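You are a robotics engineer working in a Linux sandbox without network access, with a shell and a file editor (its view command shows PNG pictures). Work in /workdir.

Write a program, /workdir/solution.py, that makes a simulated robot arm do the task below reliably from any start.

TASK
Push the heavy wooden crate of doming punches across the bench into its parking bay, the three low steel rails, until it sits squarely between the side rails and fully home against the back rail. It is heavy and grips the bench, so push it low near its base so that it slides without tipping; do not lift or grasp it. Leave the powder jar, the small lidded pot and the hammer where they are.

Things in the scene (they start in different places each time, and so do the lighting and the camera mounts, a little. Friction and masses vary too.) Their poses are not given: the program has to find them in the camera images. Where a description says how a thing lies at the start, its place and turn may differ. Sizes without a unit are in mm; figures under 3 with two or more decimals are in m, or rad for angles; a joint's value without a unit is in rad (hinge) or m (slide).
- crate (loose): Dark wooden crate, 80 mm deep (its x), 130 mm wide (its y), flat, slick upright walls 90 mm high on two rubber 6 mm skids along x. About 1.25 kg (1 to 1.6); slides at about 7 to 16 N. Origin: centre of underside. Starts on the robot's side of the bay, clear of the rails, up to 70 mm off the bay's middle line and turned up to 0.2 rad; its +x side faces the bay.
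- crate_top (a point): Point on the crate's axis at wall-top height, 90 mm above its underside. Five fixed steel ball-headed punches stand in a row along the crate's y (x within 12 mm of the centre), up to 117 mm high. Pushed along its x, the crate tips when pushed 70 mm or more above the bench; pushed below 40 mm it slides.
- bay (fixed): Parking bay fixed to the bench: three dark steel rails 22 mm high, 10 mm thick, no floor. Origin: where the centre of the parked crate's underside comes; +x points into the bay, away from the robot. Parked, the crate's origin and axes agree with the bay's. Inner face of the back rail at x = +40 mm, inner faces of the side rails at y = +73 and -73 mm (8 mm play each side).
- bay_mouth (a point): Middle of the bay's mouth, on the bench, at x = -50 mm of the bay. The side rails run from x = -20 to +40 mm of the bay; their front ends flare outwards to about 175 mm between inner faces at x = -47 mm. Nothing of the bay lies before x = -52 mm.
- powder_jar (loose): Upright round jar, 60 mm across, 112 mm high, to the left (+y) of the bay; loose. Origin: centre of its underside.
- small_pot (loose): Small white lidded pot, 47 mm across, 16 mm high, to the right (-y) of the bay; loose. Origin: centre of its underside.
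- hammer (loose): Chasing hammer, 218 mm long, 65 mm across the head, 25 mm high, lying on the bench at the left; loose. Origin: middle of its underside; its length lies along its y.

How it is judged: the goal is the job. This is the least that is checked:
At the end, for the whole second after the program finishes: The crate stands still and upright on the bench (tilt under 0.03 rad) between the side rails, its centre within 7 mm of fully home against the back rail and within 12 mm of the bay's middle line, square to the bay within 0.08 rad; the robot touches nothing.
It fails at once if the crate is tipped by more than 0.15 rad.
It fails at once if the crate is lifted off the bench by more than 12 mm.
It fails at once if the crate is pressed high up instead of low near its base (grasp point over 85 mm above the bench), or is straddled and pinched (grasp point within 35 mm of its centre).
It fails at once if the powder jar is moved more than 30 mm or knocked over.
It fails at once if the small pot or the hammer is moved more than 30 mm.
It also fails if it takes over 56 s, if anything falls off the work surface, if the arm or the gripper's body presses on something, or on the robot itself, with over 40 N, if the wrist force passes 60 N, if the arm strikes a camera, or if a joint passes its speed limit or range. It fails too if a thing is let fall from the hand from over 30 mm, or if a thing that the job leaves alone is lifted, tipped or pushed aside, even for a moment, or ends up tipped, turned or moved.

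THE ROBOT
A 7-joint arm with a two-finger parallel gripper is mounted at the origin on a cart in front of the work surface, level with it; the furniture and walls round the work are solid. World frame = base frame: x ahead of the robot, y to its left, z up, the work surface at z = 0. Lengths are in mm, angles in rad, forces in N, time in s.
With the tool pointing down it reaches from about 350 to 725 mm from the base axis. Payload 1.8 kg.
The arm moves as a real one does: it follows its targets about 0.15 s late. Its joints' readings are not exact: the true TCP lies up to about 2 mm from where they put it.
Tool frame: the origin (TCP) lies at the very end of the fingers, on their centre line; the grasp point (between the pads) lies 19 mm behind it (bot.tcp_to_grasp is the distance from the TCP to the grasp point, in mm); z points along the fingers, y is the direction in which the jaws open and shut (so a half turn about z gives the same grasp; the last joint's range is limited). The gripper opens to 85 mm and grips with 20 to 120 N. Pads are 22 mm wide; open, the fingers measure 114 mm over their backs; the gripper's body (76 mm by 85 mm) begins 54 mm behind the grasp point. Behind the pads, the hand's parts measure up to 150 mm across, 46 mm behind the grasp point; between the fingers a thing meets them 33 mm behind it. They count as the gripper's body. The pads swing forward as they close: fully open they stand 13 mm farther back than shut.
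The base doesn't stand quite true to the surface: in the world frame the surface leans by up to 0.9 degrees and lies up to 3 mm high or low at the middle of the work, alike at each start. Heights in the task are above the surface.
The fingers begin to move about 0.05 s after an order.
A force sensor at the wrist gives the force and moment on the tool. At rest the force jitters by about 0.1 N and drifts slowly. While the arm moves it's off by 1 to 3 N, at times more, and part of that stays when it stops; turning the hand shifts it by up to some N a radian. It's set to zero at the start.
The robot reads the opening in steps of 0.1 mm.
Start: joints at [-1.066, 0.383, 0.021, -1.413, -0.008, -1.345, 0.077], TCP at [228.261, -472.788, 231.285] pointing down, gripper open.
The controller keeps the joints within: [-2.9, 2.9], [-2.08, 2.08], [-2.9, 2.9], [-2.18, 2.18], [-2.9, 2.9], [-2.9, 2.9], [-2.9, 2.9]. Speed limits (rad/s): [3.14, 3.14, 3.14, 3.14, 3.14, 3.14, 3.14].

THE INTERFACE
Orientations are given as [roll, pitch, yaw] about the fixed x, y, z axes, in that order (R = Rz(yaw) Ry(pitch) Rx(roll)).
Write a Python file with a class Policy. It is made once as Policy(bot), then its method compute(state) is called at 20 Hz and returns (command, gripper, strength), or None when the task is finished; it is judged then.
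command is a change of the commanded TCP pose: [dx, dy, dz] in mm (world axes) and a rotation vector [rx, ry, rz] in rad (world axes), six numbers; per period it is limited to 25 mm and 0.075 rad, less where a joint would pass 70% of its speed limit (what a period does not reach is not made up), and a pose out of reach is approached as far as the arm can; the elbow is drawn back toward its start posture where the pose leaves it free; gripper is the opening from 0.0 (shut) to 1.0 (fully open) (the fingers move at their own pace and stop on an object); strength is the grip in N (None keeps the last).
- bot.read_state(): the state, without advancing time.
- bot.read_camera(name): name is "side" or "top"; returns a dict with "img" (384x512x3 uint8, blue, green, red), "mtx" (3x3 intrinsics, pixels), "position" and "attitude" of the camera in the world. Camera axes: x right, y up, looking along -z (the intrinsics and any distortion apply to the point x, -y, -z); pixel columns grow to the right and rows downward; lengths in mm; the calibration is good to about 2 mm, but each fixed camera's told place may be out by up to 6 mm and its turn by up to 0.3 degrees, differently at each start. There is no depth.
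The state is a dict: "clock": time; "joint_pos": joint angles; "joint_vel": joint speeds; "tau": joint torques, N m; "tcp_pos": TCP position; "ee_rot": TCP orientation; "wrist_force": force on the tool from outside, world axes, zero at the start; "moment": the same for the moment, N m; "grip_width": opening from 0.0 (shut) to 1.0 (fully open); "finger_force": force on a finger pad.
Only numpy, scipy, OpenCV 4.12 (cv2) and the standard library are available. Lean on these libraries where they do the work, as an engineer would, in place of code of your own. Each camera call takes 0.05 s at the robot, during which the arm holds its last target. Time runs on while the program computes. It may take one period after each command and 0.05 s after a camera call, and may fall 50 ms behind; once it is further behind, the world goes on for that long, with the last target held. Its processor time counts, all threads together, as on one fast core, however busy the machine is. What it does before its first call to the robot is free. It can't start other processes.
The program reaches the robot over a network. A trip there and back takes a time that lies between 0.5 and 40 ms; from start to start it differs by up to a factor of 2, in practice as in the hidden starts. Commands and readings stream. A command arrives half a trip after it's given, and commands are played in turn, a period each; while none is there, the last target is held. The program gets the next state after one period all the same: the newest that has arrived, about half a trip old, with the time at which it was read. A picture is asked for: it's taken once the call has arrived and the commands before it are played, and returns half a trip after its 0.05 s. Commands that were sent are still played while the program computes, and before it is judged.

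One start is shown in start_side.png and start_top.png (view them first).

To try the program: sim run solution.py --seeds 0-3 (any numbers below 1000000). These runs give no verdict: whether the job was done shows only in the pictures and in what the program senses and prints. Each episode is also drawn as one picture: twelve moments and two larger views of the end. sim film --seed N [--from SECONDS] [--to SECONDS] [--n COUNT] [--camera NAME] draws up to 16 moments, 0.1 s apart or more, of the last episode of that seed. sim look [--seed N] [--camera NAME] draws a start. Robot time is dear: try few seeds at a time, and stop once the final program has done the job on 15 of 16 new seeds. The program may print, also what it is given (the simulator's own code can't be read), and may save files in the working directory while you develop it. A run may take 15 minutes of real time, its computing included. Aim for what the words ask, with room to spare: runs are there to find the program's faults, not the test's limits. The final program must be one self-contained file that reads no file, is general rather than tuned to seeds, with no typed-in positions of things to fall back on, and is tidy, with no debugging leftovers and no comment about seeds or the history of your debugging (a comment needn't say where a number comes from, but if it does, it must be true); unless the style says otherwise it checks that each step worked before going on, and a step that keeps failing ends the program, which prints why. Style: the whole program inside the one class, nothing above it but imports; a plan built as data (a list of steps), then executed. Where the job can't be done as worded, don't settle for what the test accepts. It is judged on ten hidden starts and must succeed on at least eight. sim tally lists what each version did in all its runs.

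View /workdir/start_side.png

View /workdir/start_top.png

```bash
cd /workdir; ls -la; sim --help; sim run --help; sim look --help; sim film --help; nproc
```

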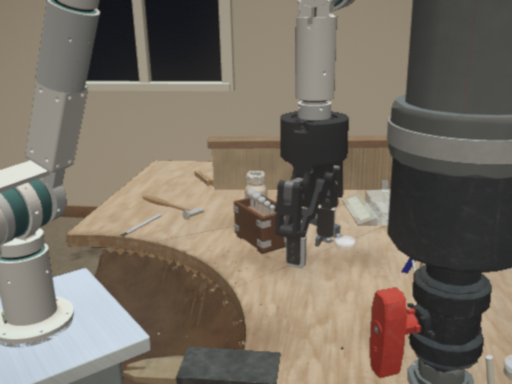

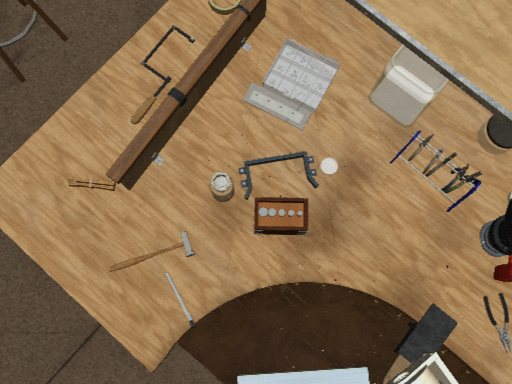

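```text
total 544
drwxr-xr-x  3 agent agent   4096 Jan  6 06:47 .
drwxr-xr-x 23 root  root    4096 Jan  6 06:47 ..
drwxr-xr-x  2 agent agent   4096 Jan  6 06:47 pics
-rw-r--r--  1 agent agent 203016 Jan  1  1970 start_side.png
-rw-r--r--  1 agent agent 335894 Jan  1  1970 start_top.png
usage: sim [-h] {run,look,film,tally} ...

positional arguments:
  {run,look,film,tally}

options:
  -h, --help            show this help message and exit
usage: sim run [-h] [--seeds SEEDS] [--film] program

positional arguments:
  program

options:
  -h, --help     show this help message and exit
  --seeds SEEDS
  --film
usage: sim look [-h] [--seed SEED] [--camera CAMERA]

options:
  -h, --help       show this help message and exit
  --seed SEED
  --camera CAMERA
usage: sim film [-h] [--seed SEED] [--from START] [--to STOP] [--n N]
                [--camera CAMERA]

options:
  -h, --help       show this help message and exit
  --seed SEED
  --from START
  --to STOP
  --n N
  --camera CAMERA
4
```

```bash
cd /workdir; mkdir -p data; cat > grab.py <<'E'
import numpy as np, cv2, pickle, os, time
class Policy:
    def __init__(s,bot):
        s.bot=bot
    def compute(s,st):
        d={n:s.bot.read_camera(n) for n in ('top','side')}
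        d['st']=st
        k=len(os.listdir('data'))
        pickle.dump(d,open('data/g%03d.pkl'%k,'wb'))
        print(k,st)
        for n in ('top','side'): print(n,{a:b for a,b in d[n].items() if a!='img'})
        print(dir(s.bot), s.bot.tcp_to_grasp)
        return None
E
time sim run grab.py --seeds 0-3; ls data pics; sim look --seed 5 --camera top; sim tally
```

```text
seed 0: ran (1.43 s)
  peaks (forces smoothed over 0.04 s; joint_speed as a share of its limit): {'wrist_N': 0.27, 'joint_speed': 0.01}
  printed:
    3 {'clock': 0.0, 'joint_pos': array([-1.06817747,  0.38331494,  0.0256064 , -1.41371225,  0.00341181,
           -1.34218105,  0.07574262]), 'joint_vel': array([-0.00148104, -0.00105767, -0.0011939 , -0.00185503,  0.02931096,
           -0.00345212,  0.00013807]), 'tau': array([  0.05632761, -22.65871624,  -0.76081215,  10.72793666,
            -0.38156922,  -0.17005079,   0.05632179]), 'tcp_pos': array([ 232.55578824, -471.44803672,  230.62641724]), 'ee_rot': array([-3.12854103e+00, -1.51079701e-03, -1.12059496e+00]), 'wrist_force': array([0., 0., 0.]), 'moment': array([-0.0026872 , -0.00173818, -0.00404198]), 'finger_force': 0.0, 'grip_width': 0.9996604215456675}
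    top {'mtx': array([[532.98008854,   0.        , 249.96531204],
           [  0.        , 532.98008854, 194.59860117],
           [  0.        ,   0.        ,   1.        ]]), 'position': array([ 335.42888458,  136.42622999, 1369.35601693]), 'attitude': array([ 0.20312568, -0.01296342, -1.57542137])}
    side {'mtx': array([[531.1845426 ,   0.        , 258.66237234],
           [  0.        , 531.1845426 , 193.45875131],
           [  0.        ,   0.        ,   1.        ]]), 'position': array([-150.08275476, -896.35429123,  543.1330274 ]), 'attitude': array([ 1.21265185,  0.01450749, -0.64463419])}
    ['Unreachable', '__class__', '__delattr__', '__dict__', '__dir__', '__doc__', '__eq__', '__format__', '__ge__', '__getattribute__', '__getstate__', '__gt__', '__hash__', '__init__', '__init_subclass__', '__le__', '__lt__', '__module__', '__ne__', '__new__', '__reduce__', '__reduce_ex__', '__repr__', '__setattr__', '__sizeof__', '__str__', '__subclasshook__', '__weakref__', 'read_camera', 'read_state', 'tcp_to_grasp'] 18.700000000000003
seed 1: ran (1.42 s)
  peaks (forces smoothed over 0.04 s; joint_speed as a share of its limit): {'wrist_N': 0.27, 'joint_speed': 0.01}
  printed:
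    0 {'clock': 0.0, 'joint_pos': array([-1.06816039,  0.38333059,  0.02558258, -1.41372925,  0.00341664,
           -1.34213588,  0.07570887]), 'joint_vel': array([-1.39029202e-03, -8.27192878e-04, -9.85966922e-06, -1.31814451e-03,
            2.93888580e-02, -3.92319317e-03,  3.15870000e-04]), 'tau': array([  0.06454177, -22.5975951 ,  -0.73142899,  10.80069456,
            -0.32712327,  -0.14657598,   0.0553648 ]), 'tcp_pos': array([ 232.5579879 , -471.45371264,  230.6127272 ]), 'ee_rot': array([-3.12854400e+00, -1.52379712e-03, -1.12056771e+00]), 'wrist_force': array([0., 0., 0.]), 'moment': array([ 0.00398866, -0.00912588,  0.00269998]), 'finger_force': 0.0, 'grip_width': 0.9996604215456675}
    top {'mtx': array([[532.98008854,   0.        , 249.96531204],
           [  0.        , 532.98008854, 194.59860117],
           [  0.        ,   0.        ,   1.        ]]), 'position': array([ 335.20740957,  125.68269424, 1365.00052509]), 'attitude': array([ 0.1788881 , -0.0153117 , -1.58982523])}
    side {'mtx': array([[531.1845426 ,   0.        , 258.66237234],
           [  0.        , 531.1845426 , 193.45875131],
           [  0.        ,   0.        ,   1.        ]]), 'position': array([-132.51248394, -891.085066  ,  566.28326162]), 'attitude': array([ 1.1787761 ,  0.00203743, -0.63572529])}
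    ['Unreachable', '__class__', '__delattr__', '__dict__', '__dir__', '__doc__', '__eq__', '__format__', '__ge__', '__getattribute__', '__getstate__', '__gt__', '__hash__', '__init__', '__init_subclass__', '__le__', '__lt__', '__module__', '__ne__', '__new__', '__reduce__', '__reduce_ex__', '__repr__', '__setattr__', '__sizeof__', '__str__', '__subclasshook__', '__weakref__', 'read_camera', 'read_state', 'tcp_to_grasp'] 18.700000000000003
seed 2: ran (1.42 s)
  peaks (forces smoothed over 0.04 s; joint_speed as a share of its limit): {'wrist_N': 0.27, 'joint_speed': 0.01}
  printed:
    2 {'clock': 0.0, 'joint_pos': array([-1.0681374 ,  0.38333117,  0.02559356, -1.41371384,  0.00339806,
           -1.34212218,  0.07572025]), 'joint_vel': array([-0.00047357, -0.00057958, -0.00030801, -0.00230747,  0.02931225,
           -0.00423985,  0.00012403]), 'tau': array([ 5.52249626e-02, -2.26536974e+01, -8.22779379e-01,  1.07272700e+01,
           -3.64824428e-01, -1.65902583e-01, -9.79039795e-03]), 'tcp_pos': array([ 232.574215  , -471.45843698,  230.61824889]), 'ee_rot': array([-3.12855576e+00, -1.55328851e-03, -1.12054206e+00]), 'wrist_force': array([0., 0., 0.]), 'moment': array([ 0.00100453,  0.00524071, -0.00285428]), 'finger_force': 0.0, 'grip_width': 0.9996604215456675}
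    top {'mtx': array([[532.98008854,   0.        , 249.96531204],
           [  0.        , 532.98008854, 194.59860117],
           [  0.        ,   0.        ,   1.        ]]), 'position': array([ 321.46432191,  118.50442524, 1393.95042514]), 'attitude': array([ 0.1982402 , -0.00341106, -1.59971698])}
    side {'mtx': array([[531.1845426 ,   0.        , 258.66237234],
           [  0.        , 531.1845426 , 193.45875131],
           [  0.        ,   0.        ,   1.        ]]), 'position': array([-127.43087795, -896.19618778,  561.43384754]), 'attitude': array([ 1.21605419,  0.01112392, -0.62641655])}
    ['Unreachable', '__class__', '__delattr__', '__dict__', '__dir__', '__doc__', '__eq__', '__format__', '__ge__', '__getattribute__', '__getstate__', '__gt__', '__hash__', '__init__', '__init_subclass__', '__le__', '__lt__', '__module__', '__ne__', '__new__', '__reduce__', '__reduce_ex__', '__repr__', '__setattr__', '__sizeof__', '__str__', '__subclasshook__', '__weakref__', 'read_camera', 'read_state', 'tcp_to_grasp'] 18.700000000000003
seed 3: ran (1.42 s)
  peaks (forces smoothed over 0.04 s; joint_speed as a share of its limit): {'wrist_N': 0.27, 'joint_speed': 0.01}
  printed:
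    1 {'clock': 0.0, 'joint_pos': array([-1.06815397,  0.3833281 ,  0.02557651, -1.41371578,  0.00343962,
           -1.34214488,  0.07572563]), 'joint_vel': array([-7.97518891e-04, -4.57095226e-04, -8.02395239e-04, -2.16297363e-03,
            2.90115754e-02, -4.77187700e-03,  4.30995480e-05]), 'tau': array([  0.11727886, -22.62759653,  -0.7908687 ,  10.67145092,
            -0.36641347,  -0.13042633,   0.06812104]), 'tcp_pos': array([ 232.56531224, -471.45169444,  230.6182385 ]), 'ee_rot': array([-3.12852343e+00, -1.52888281e-03, -1.12058888e+00]), 'wrist_force': array([0., 0., 0.]), 'moment': array([-0.00265463, -0.00369041, -0.00564329]), 'finger_force': 0.0, 'grip_width': 0.9996604215456675}
    top {'mtx': array([[532.98008854,   0.        , 249.96531204],
           [  0.        , 532.98008854, 194.59860117],
           [  0.        ,   0.        ,   1.        ]]), 'position': array([ 336.71726799,  118.01749527, 1388.88071753]), 'attitude': array([ 0.18568669, -0.00685338, -1.58309338])}
    side {'mtx': array([[531.1845426 ,   0.        , 258.66237234],
           [  0.        , 531.1845426 , 193.45875131],
           [  0.        ,   0.        ,   1.        ]]), 'position': array([-150.47655544, -898.69238219,  558.14805285]), 'attitude': array([ 1.19812362, -0.03689142, -0.62180627])}
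    ['Unreachable', '__class__', '__delattr__', '__dict__', '__dir__', '__doc__', '__eq__', '__format__', '__ge__', '__getattribute__', '__getstate__', '__gt__', '__hash__', '__init__', '__init_subclass__', '__le__', '__lt__', '__module__', '__ne__', '__new__', '__reduce__', '__reduce_ex__', '__repr__', '__setattr__', '__sizeof__', '__str__', '__subclasshook__', '__weakref__', 'read_camera', 'read_state', 'tcp_to_grasp'] 18.700000000000003
4 run
data:
g000.pkl
g001.pkl
g002.pkl
g003.pkl

pics:
picture: /workdir/pics/look_1.png
version 1, grab.py: 4 runs, on seeds 0-3; peak wrist force 0 N, highest fall 0 mm, largest shift of a thing to be left alone 0 mm
The program as it stands hasn't run.

real	0m8.330s
user	0m0.032s
sys	0m0.008s
```

```bash
cd /workdir; cat > v.py <<'E'
import pickle,cv2,numpy as np,glob
T=[];S=[]
for f in sorted(glob.glob('data/g*.pkl')):
    d=pickle.load(open(f,'rb'))
    T.append(cv2.resize(d['top']['img'][110:290,170:370],None,fx=4,fy=4,interpolation=cv2.INTER_CUBIC))
    S.append(cv2.resize(d['side']['img'][130:310,190:390],None,fx=4,fy=4,interpolation=cv2.INTER_CUBIC))
cv2.imwrite('pics/t.png',np.vstack([np.hstack(T[:2]),np.hstack(T[2:4])]))
cv2.imwrite('pics/s.png',np.vstack([np.hstack(S[:2]),np.hstack(S[2:4])]))
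E
python3 v.py
```

View /workdir/pics/t.png

View /workdir/pics/s.png

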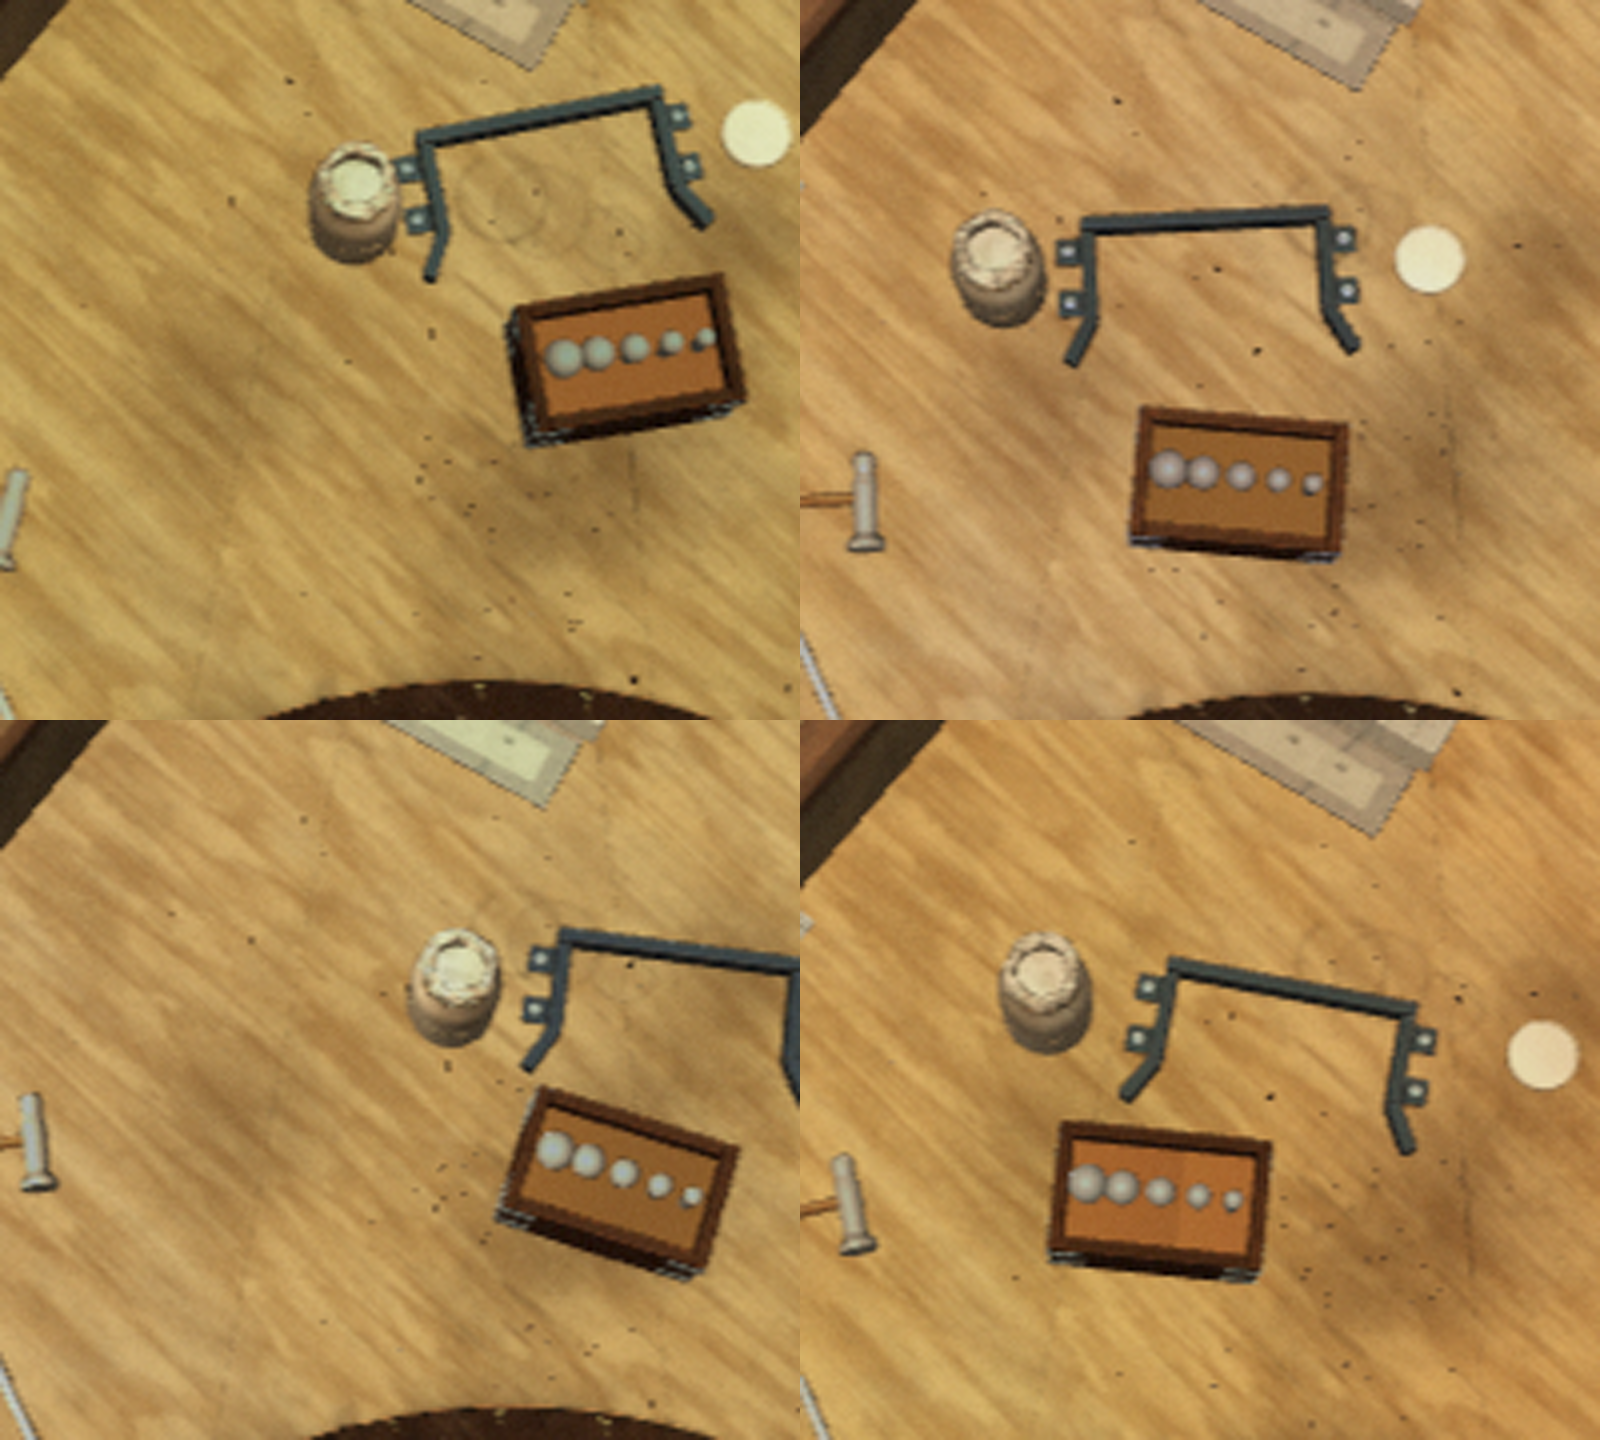

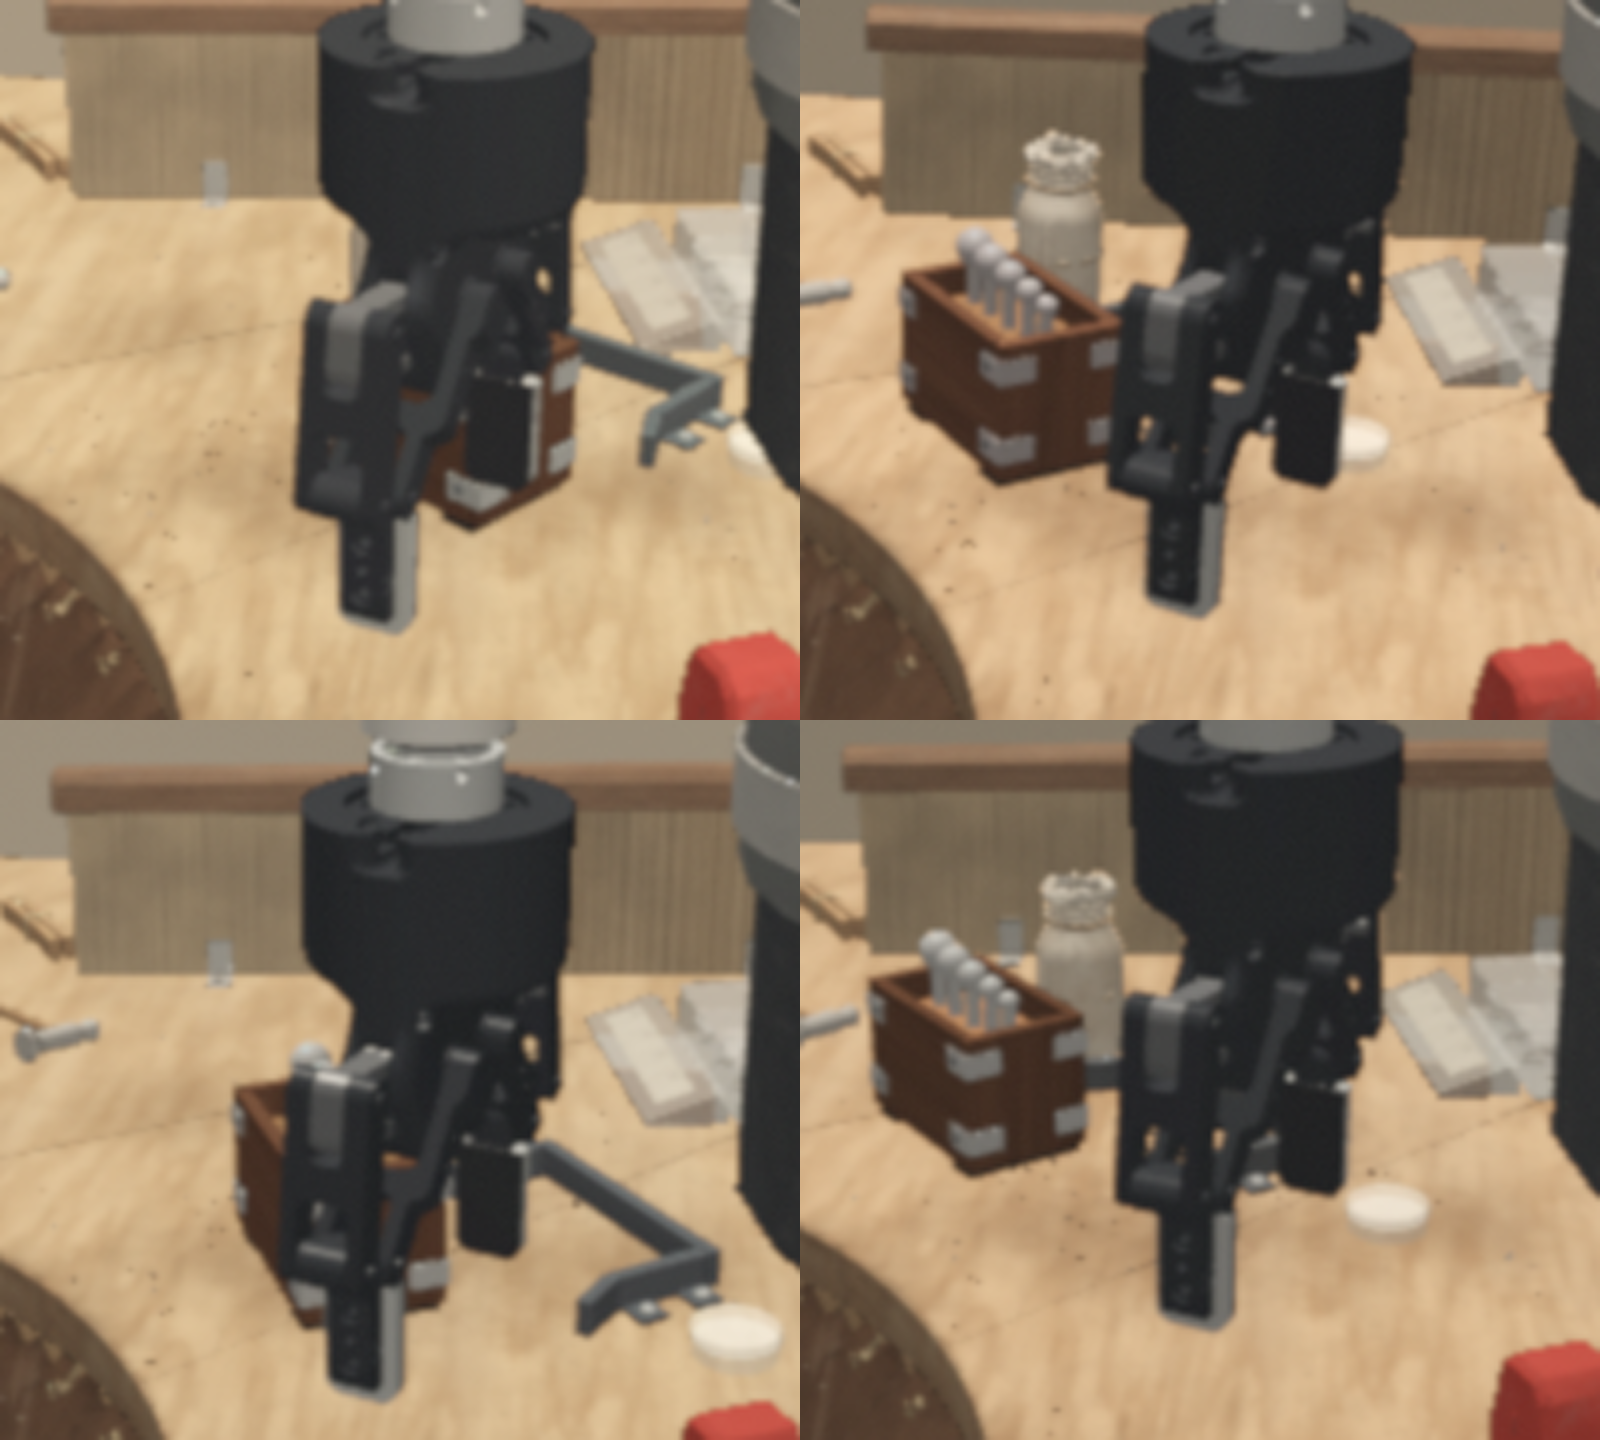

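```bash
cd /workdir; mkdir -p looks; for s in $(seq 10 33); do p=$(sim look --seed $s --camera top | sed 's/picture: //'); cp $p looks/s$s.png; done; python3 -c "
import cv2,glob,numpy as np
I=[cv2.imread(f) for f in sorted(glob.glob('looks/*.png'))]
print(I[0].shape)
I=[cv2.resize(i[100:300,130:400],None,fx=1.5,fy=1.5) for i in I]
cv2.imwrite('pics/m.png',np.vstack([np.hstack(I[k:k+4]) for k in range(0,24,4)]))"; sim tally
```

View /workdir/pics/m.png

```text
(384, 512, 3)
version 1, grab.py: 4 runs, on seeds 0-3; peak wrist force 0 N, highest fall 0 mm, largest shift of a thing to be left alone 0 mm
The program as it stands hasn't run.
```

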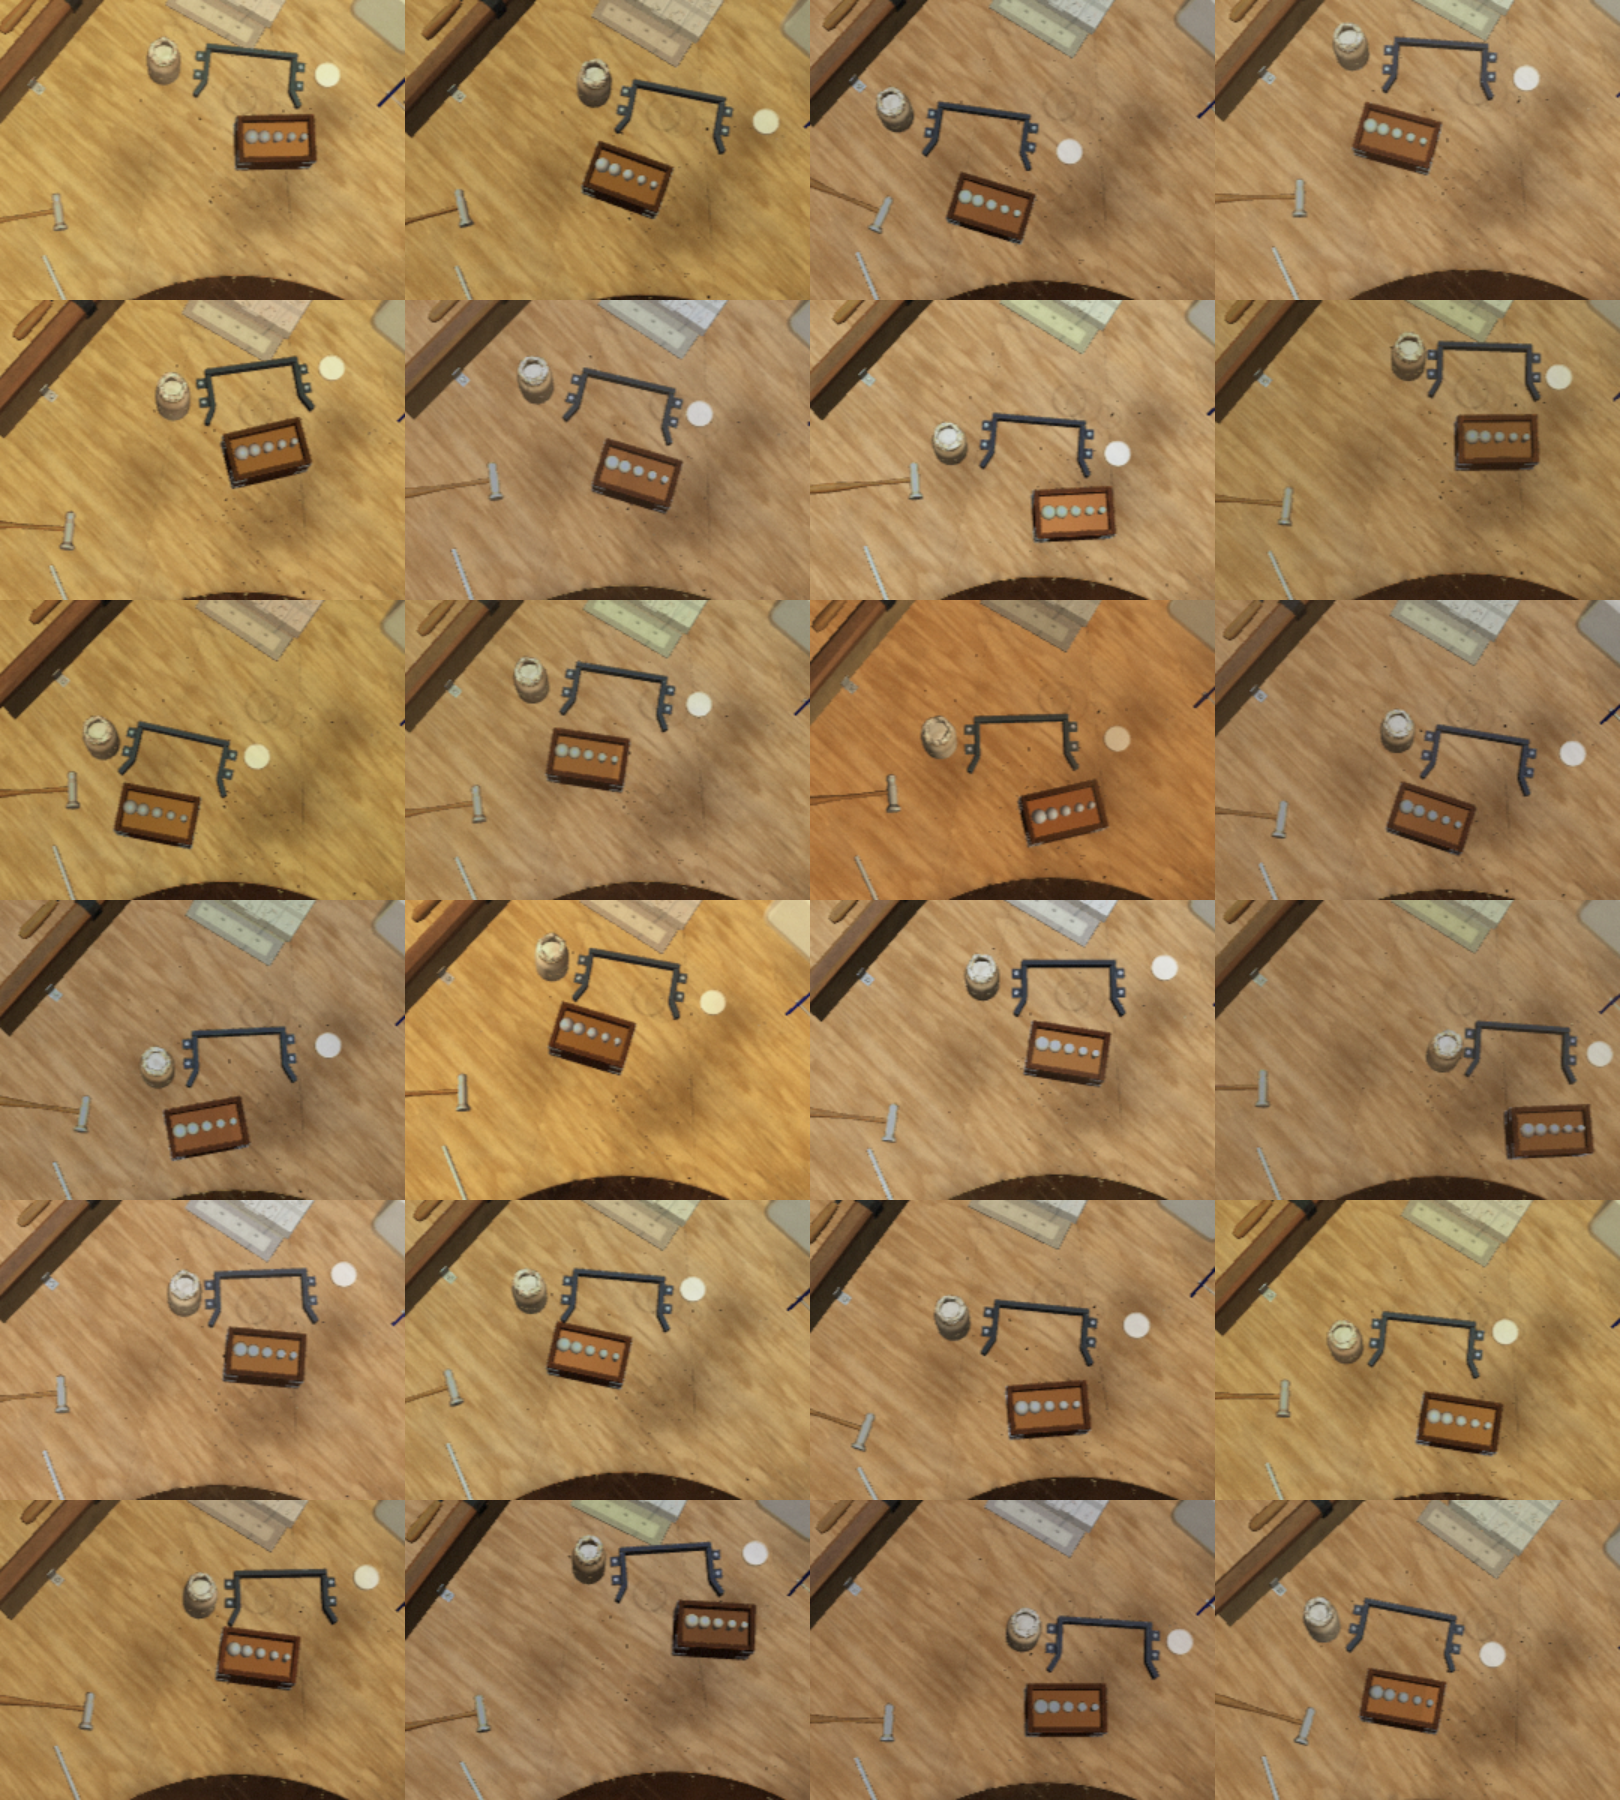

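```bash
cd /workdir; cat > per.py <<'E'
import cv2
import numpy as np
from scipy.ndimage import map_coordinates
from scipy.optimize import least_squares
from scipy.spatial.transform import Rotation


class Policy:
    CRATE_HALF = np.array([40.0, 65.0])
    CRATE_TOP, SKID, RAIL_TOP = 90.0, 6.0, 22.0
    MAP_STEP = 2.5
    #PER
    @staticmethod
    def turn(yaw):
        return np.array([[np.cos(yaw), -np.sin(yaw)], [np.sin(yaw), np.cos(yaw)]])

    def place(self, pose, points):
        """Points given in the plane frame pose = (x, y, yaw), in world x and y."""
        return np.asarray(points, float) @ self.turn(pose[2]).T + pose[:2]

    @staticmethod
    def sample(shot, channel, xy, z):
        """One colour channel of the picture at the world points (xy, z)."""
        points = np.concatenate([xy, np.broadcast_to(z, xy.shape[:-1])[..., None]], axis=-1)
        local = (points - shot["position"]) @ Rotation.from_euler("xyz", shot["attitude"]).as_matrix()
        pixel = (local * [1, -1, -1]) @ shot["mtx"].T
        rows_cols = [pixel[..., 1] / pixel[..., 2], pixel[..., 0] / pixel[..., 2]]
        return map_coordinates(shot["img"][..., channel], rows_cols, np.float32, order=1, mode="nearest")

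    def grid(self, low, high):
        axes = [np.arange(a, b + 0.1, self.MAP_STEP) for a, b in zip(low, high)]
        return np.stack(np.meshgrid(*axes, indexing="ij"), axis=-1)

    def search(self, shot, channel, height, pattern, half, low, high, yaws):
        """Best match (pose, score) of a flat pattern in a plan view of the picture at one height."""
        area, patch = self.grid(low, high), self.grid(-half, half)
        view = self.sample(shot, channel, area, height)
        view = np.minimum(view, np.median(view))
        matches = []
        for yaw in yaws:
            local = patch @ self.turn(yaw)
            template = cv2.GaussianBlur(pattern(local[..., 0], np.abs(local[..., 1])).astype(np.float32), (3, 3), 0)
            _, score, _, (col, row) = cv2.minMaxLoc(cv2.matchTemplate(view, template, cv2.TM_CCOEFF_NORMED))
            matches.append((score, np.append(area[row, col] + half, yaw)))
        score, pose = max(matches, key=lambda match: match[0])
        return pose, score

    def fit_outline(self, shot, channel, pose, faces, bottom, top):
        """Refine the pose of a dark thing on the outline of its upright faces.

        A face is (start, end), with the solid on its left. Returns the pose and the
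        share of the outline that the picture confirms.
        """
        points, normals = [], []
        for start, end in np.asarray(faces, float):
            length = np.linalg.norm(end - start)
            line = np.linspace(start, end, int(length / self.MAP_STEP))
            points.extend(line)
            normals.extend([self.turn(-np.pi / 2) @ (end - start) / length] * len(line))
        points, normals = np.array(points), np.array(normals)
        for reach in (7.0, 4.0, 4.0):
            at, out = self.place(pose, points), normals @ self.turn(pose[2]).T
            facing = np.sum((shot["position"][:2] - at) * out, axis=1) > 0
            height = np.where(facing, bottom, top)[:, None]
            offsets = np.arange(-reach, reach + 0.1, 0.25)
            inner, outer = (self.sample(shot, channel, at[:, None] + (offsets + side)[:, None] * out[:, None], height)
                            for side in (-2.0, 2.0))
            rise = outer - inner
            edge = at + offsets[rise.argmax(axis=1), None] * out
            seen = rise.max(axis=1) > 0.2 * outer.max(axis=1)

            def misfit(p):
                return np.sum((self.place(p, points) - edge) * out, axis=1) * seen

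            pose = least_squares(misfit, pose, loss="soft_l1", f_scale=0.7, x_scale=[1, 1, 0.02]).x
        self.dbg=(edge,height,seen,misfit(pose))
        return pose, np.mean(seen & (np.abs(misfit(pose)) < 2.0))

    def find_bay(self, shot):
        """The steel rails stand out from the wood in the red channel."""
        def pattern(x, y):
            inner = 73 + np.maximum(-20 - x, 0) * 14.5 / 27
            sides = (y > inner) & (y < inner + 10) & (x > -48) & (x < 50)
            return ~(sides | ((x > 40) & (x < 50) & (y < 83)))

        pose, score = self.search(shot, 2, self.RAIL_TOP / 2, pattern, np.array([70.0, 110.0]),
                                  (300, -500), (900, 500), np.arange(-0.6, 0.61, 0.06))
        faces = [((40, -66), (40, 66)), ((50, 78), (50, -78)), ((32, 73), (-18, 73)), ((-18, -73), (32, -73))]
        pose, share = self.fit_outline(shot, 2, pose, faces, 0.0, self.RAIL_TOP)
        return pose, score, share

    def find_crate(self, shot, bay):
        """The brown crate stands out from both the wood and the rails in the blue channel."""
        def pattern(x, y):
            depth = np.minimum(self.CRATE_HALF[0] - np.abs(x), self.CRATE_HALF[1] - y)
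            return np.select([depth < 0, depth < 9, (np.abs(x) < 9) & (depth > 12)], [1.0, 0.2, 0.9], 0.45)

        middle = self.place(bay, (-90, 0))
        pose, score = self.search(shot, 0, self.CRATE_TOP, pattern, np.array([62.5, 85.0]),
                                  middle - 220, middle + 220, bay[2] + np.arange(-0.48, 0.49, 0.06))
        corners = self.CRATE_HALF * [[1, -1], [1, 1], [-1, 1], [-1, -1]]
        faces = [(0.92 * a + 0.08 * b, 0.08 * a + 0.92 * b) for a, b in zip(corners, np.roll(corners, -1, axis=0))]
        pose, share = self.fit_outline(shot, 0, pose, faces, self.SKID, self.CRATE_TOP)
        return pose, score, share
E
cat > tp.py <<'E'
import pickle,cv2,numpy as np,glob,time
from per import *
P=Policy()
S=[pickle.load(open(f,'rb'))['top'] for f in sorted(glob.glob('data/g*.pkl'))]
for f in sorted(glob.glob('looks/*.png')):
    S.append(dict(img=cv2.imread(f),mtx=S[0]['mtx'],position=np.array([332,125,1380.]),attitude=np.array([.19,-.008,-1.585])))
np.set_printoptions(precision=3,suppress=True)
O=[]
for s in S:
    t=time.process_time()
    b,s1,h1=P.find_bay(s); d1=P.dbg; c,s2,h2=P.find_crate(s,b); d2=P.dbg
    rel=np.append((c[:2]-b[:2])@P.turn(b[2]),c[2]-b[2])
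    print(b,c,rel,'%.2f %.2f %.2f %.2f t=%.2f'%(s1,h1,s2,h2,time.process_time()-t), 'bias %.2f %.2f'%(np.median(d1[3]),np.median(d2[3])))
    ctr=P.place(b,(-70,0))
    g=np.stack(np.meshgrid(ctr[0]+np.arange(150,-150,-.6),ctr[1]+np.arange(150,-150,-.6),indexing='ij'),-1)
    im=np.stack([P.sample(s,k,g,90.) for k in range(3)],-1).astype(np.uint8).copy()
    q=P.place(c,P.CRATE_HALF*[[1,-1],[1,1],[-1,1],[-1,-1]])
    px=((ctr+150-q)/.6)[:,::-1]
    cv2.polylines(im,[(px*16).astype(np.int32)],True,(0,255,0),1,cv2.LINE_AA,4)
    O.append(im)
cv2.imwrite('pics/t.png',np.vstack([np.hstack(O[k:k+3]) for k in (0,3)]))
E
python3 tp.py
```

View /workdir/pics/t.png

```text
[670.607 -44.586   0.177] [555.43  -87.149   0.142] [-120.861  -21.678   -0.035] 0.81 0.47 0.74 0.88 t=0.07 bias 0.00 0.26
[630.325  54.004   0.235] [493.639  34.583  -0.101] [-137.451   12.951   -0.336] 0.84 0.23 0.83 0.96 t=0.06 bias 0.00 0.12
[ 610.101 -139.599   -0.16 ] [505.256 -77.609  -0.342] [-113.363   44.543   -0.183] 0.76 0.48 0.75 0.86 t=0.07 bias 0.00 0.27
[606.897   5.09   -0.19 ] [516.116  95.489  -0.103] [-106.247   71.587    0.088] 0.74 0.44 0.80 0.96 t=0.06 bias 0.00 0.23
[702.207 -22.156  -0.127] [585.577 -47.375   0.002] [-112.513  -39.74     0.128] 0.85 0.42 0.73 0.87 t=0.07 bias 0.00 0.76
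[646.009 -33.961  -0.381] [522.539  43.104  -0.364] [-143.263   25.681    0.017] 0.77 0.18 0.74 0.89 t=0.06 bias 0.00 -0.55
[604.605 121.693  -0.351] [475.265 112.027  -0.31 ] [-118.109  -53.596    0.041] 0.84 0.21 0.86 0.95 t=0.07 bias 0.00 0.74
[727.861  22.297  -0.284] [593.827 108.409  -0.287] [-152.771   45.18    -0.004] 0.81 0.22 0.74 0.93 t=0.07 bias 0.00 0.03
[677.871 -35.121   0.134] [567.696 -31.727   0.217] [-108.729   18.11     0.083] 0.76 0.45 0.75 0.79 t=0.07 bias 0.00 -0.52
[662.918  54.999  -0.044] [528.932  27.011  -0.309] [-132.616  -33.893   -0.265] 0.81 0.19 0.71 0.92 t=0.06 bias 0.00 -0.70
[577.928  20.277  -0.099] [463.38  -23.687   0.044] [-109.628  -55.097    0.143] 0.86 0.43 0.79 0.88 t=0.07 bias 0.00 0.27
[721.145 -67.66   -0.26 ] [584.967 -58.385  -0.008] [-133.996  -25.99     0.252] 0.80 0.19 0.68 0.95 t=0.06 bias 0.00 -0.50
[564.995 110.568  -0.436] [463.036 150.366  -0.206] [-109.228   -6.994    0.23 ] 0.72 0.19 0.88 0.93 t=0.06 bias 0.00 0.27
[664.776  44.1    -0.178] [556.689 106.999  -0.169] [-117.535   42.718    0.009] 0.79 0.40 0.77 0.92 t=0.06 bias 0.00 0.50
[596.702  45.473  -0.094] [465.431  -6.249   0.209] [-125.806  -63.873    0.303] 0.83 0.18 0.87 0.87 t=0.06 bias 0.00 0.50
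[572.757 -24.767  -0.181] [457.484  54.572  -0.336] [-127.696   57.239   -0.155] 0.77 0.40 0.84 0.96 t=0.06 bias 0.00 0.27
[571.755  -4.845   0.207] [441.327  71.107   0.168] [-112.009  101.165   -0.04 ] 0.83 0.23 0.88 0.86 t=0.07 bias 0.00 0.63
[700.187  17.113  -0.034] [593.419  99.871  -0.311] [-109.548   79.042   -0.277] 0.74 0.27 0.74 0.95 t=0.06 bias 0.00 0.72
[682.147 -16.993  -0.014] [566.085 -17.143  -0.179] [-116.05    -1.73    -0.165] 0.81 0.45 0.67 0.94 t=0.06 bias 0.00 0.26
[564.952 -97.36   -0.089] [ 433.051 -139.121    0.029] [-127.647  -53.369    0.118] 0.81 0.44 0.83 0.91 t=0.06 bias 0.00 0.50
[672.265 -24.24    0.222] [559.272 -29.266  -0.107] [-111.323   19.999   -0.329] 0.68 0.22 0.72 0.86 t=0.06 bias 0.00 0.26
[661.373  65.307  -0.108] [564.635 105.032  -0.235] [-100.462   29.045   -0.127] 0.73 0.44 0.72 0.88 t=0.06 bias 0.00 1.02
[600.229  14.523  -0.115] [471.618  17.802   0.063] [-128.134  -11.538    0.178] 0.84 0.42 0.78 0.86 t=0.06 bias 0.00 -0.75
[600.516  67.967  -0.117] [448.175   8.019  -0.176] [-144.303  -77.319   -0.059] 0.85 0.38 0.81 0.94 t=0.06 bias 0.00 0.23
[674.23  -65.355  -0.175] [558.04  -17.934  -0.149] [-122.679   26.43     0.026] 0.75 0.19 0.70 0.84 t=0.06 bias 0.00 0.53
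[708.79  -25.664   0.053] [ 606.022 -106.158   -0.076] [-106.885  -74.941   -0.129] 0.73 0.40 0.66 0.89 t=0.06 bias 0.00 0.27
[578.239 -74.395   0.033] [470.743 -11.077  -0.016] [-105.365   66.802   -0.048] 0.75 0.21 0.84 0.94 t=0.06 bias 0.00 0.02
[607.12   86.69   -0.413] [486.854 100.845  -0.193] [-115.831  -35.319    0.22 ] 0.79 0.22 0.80 0.95 t=0.06 bias 0.00 0.03
```

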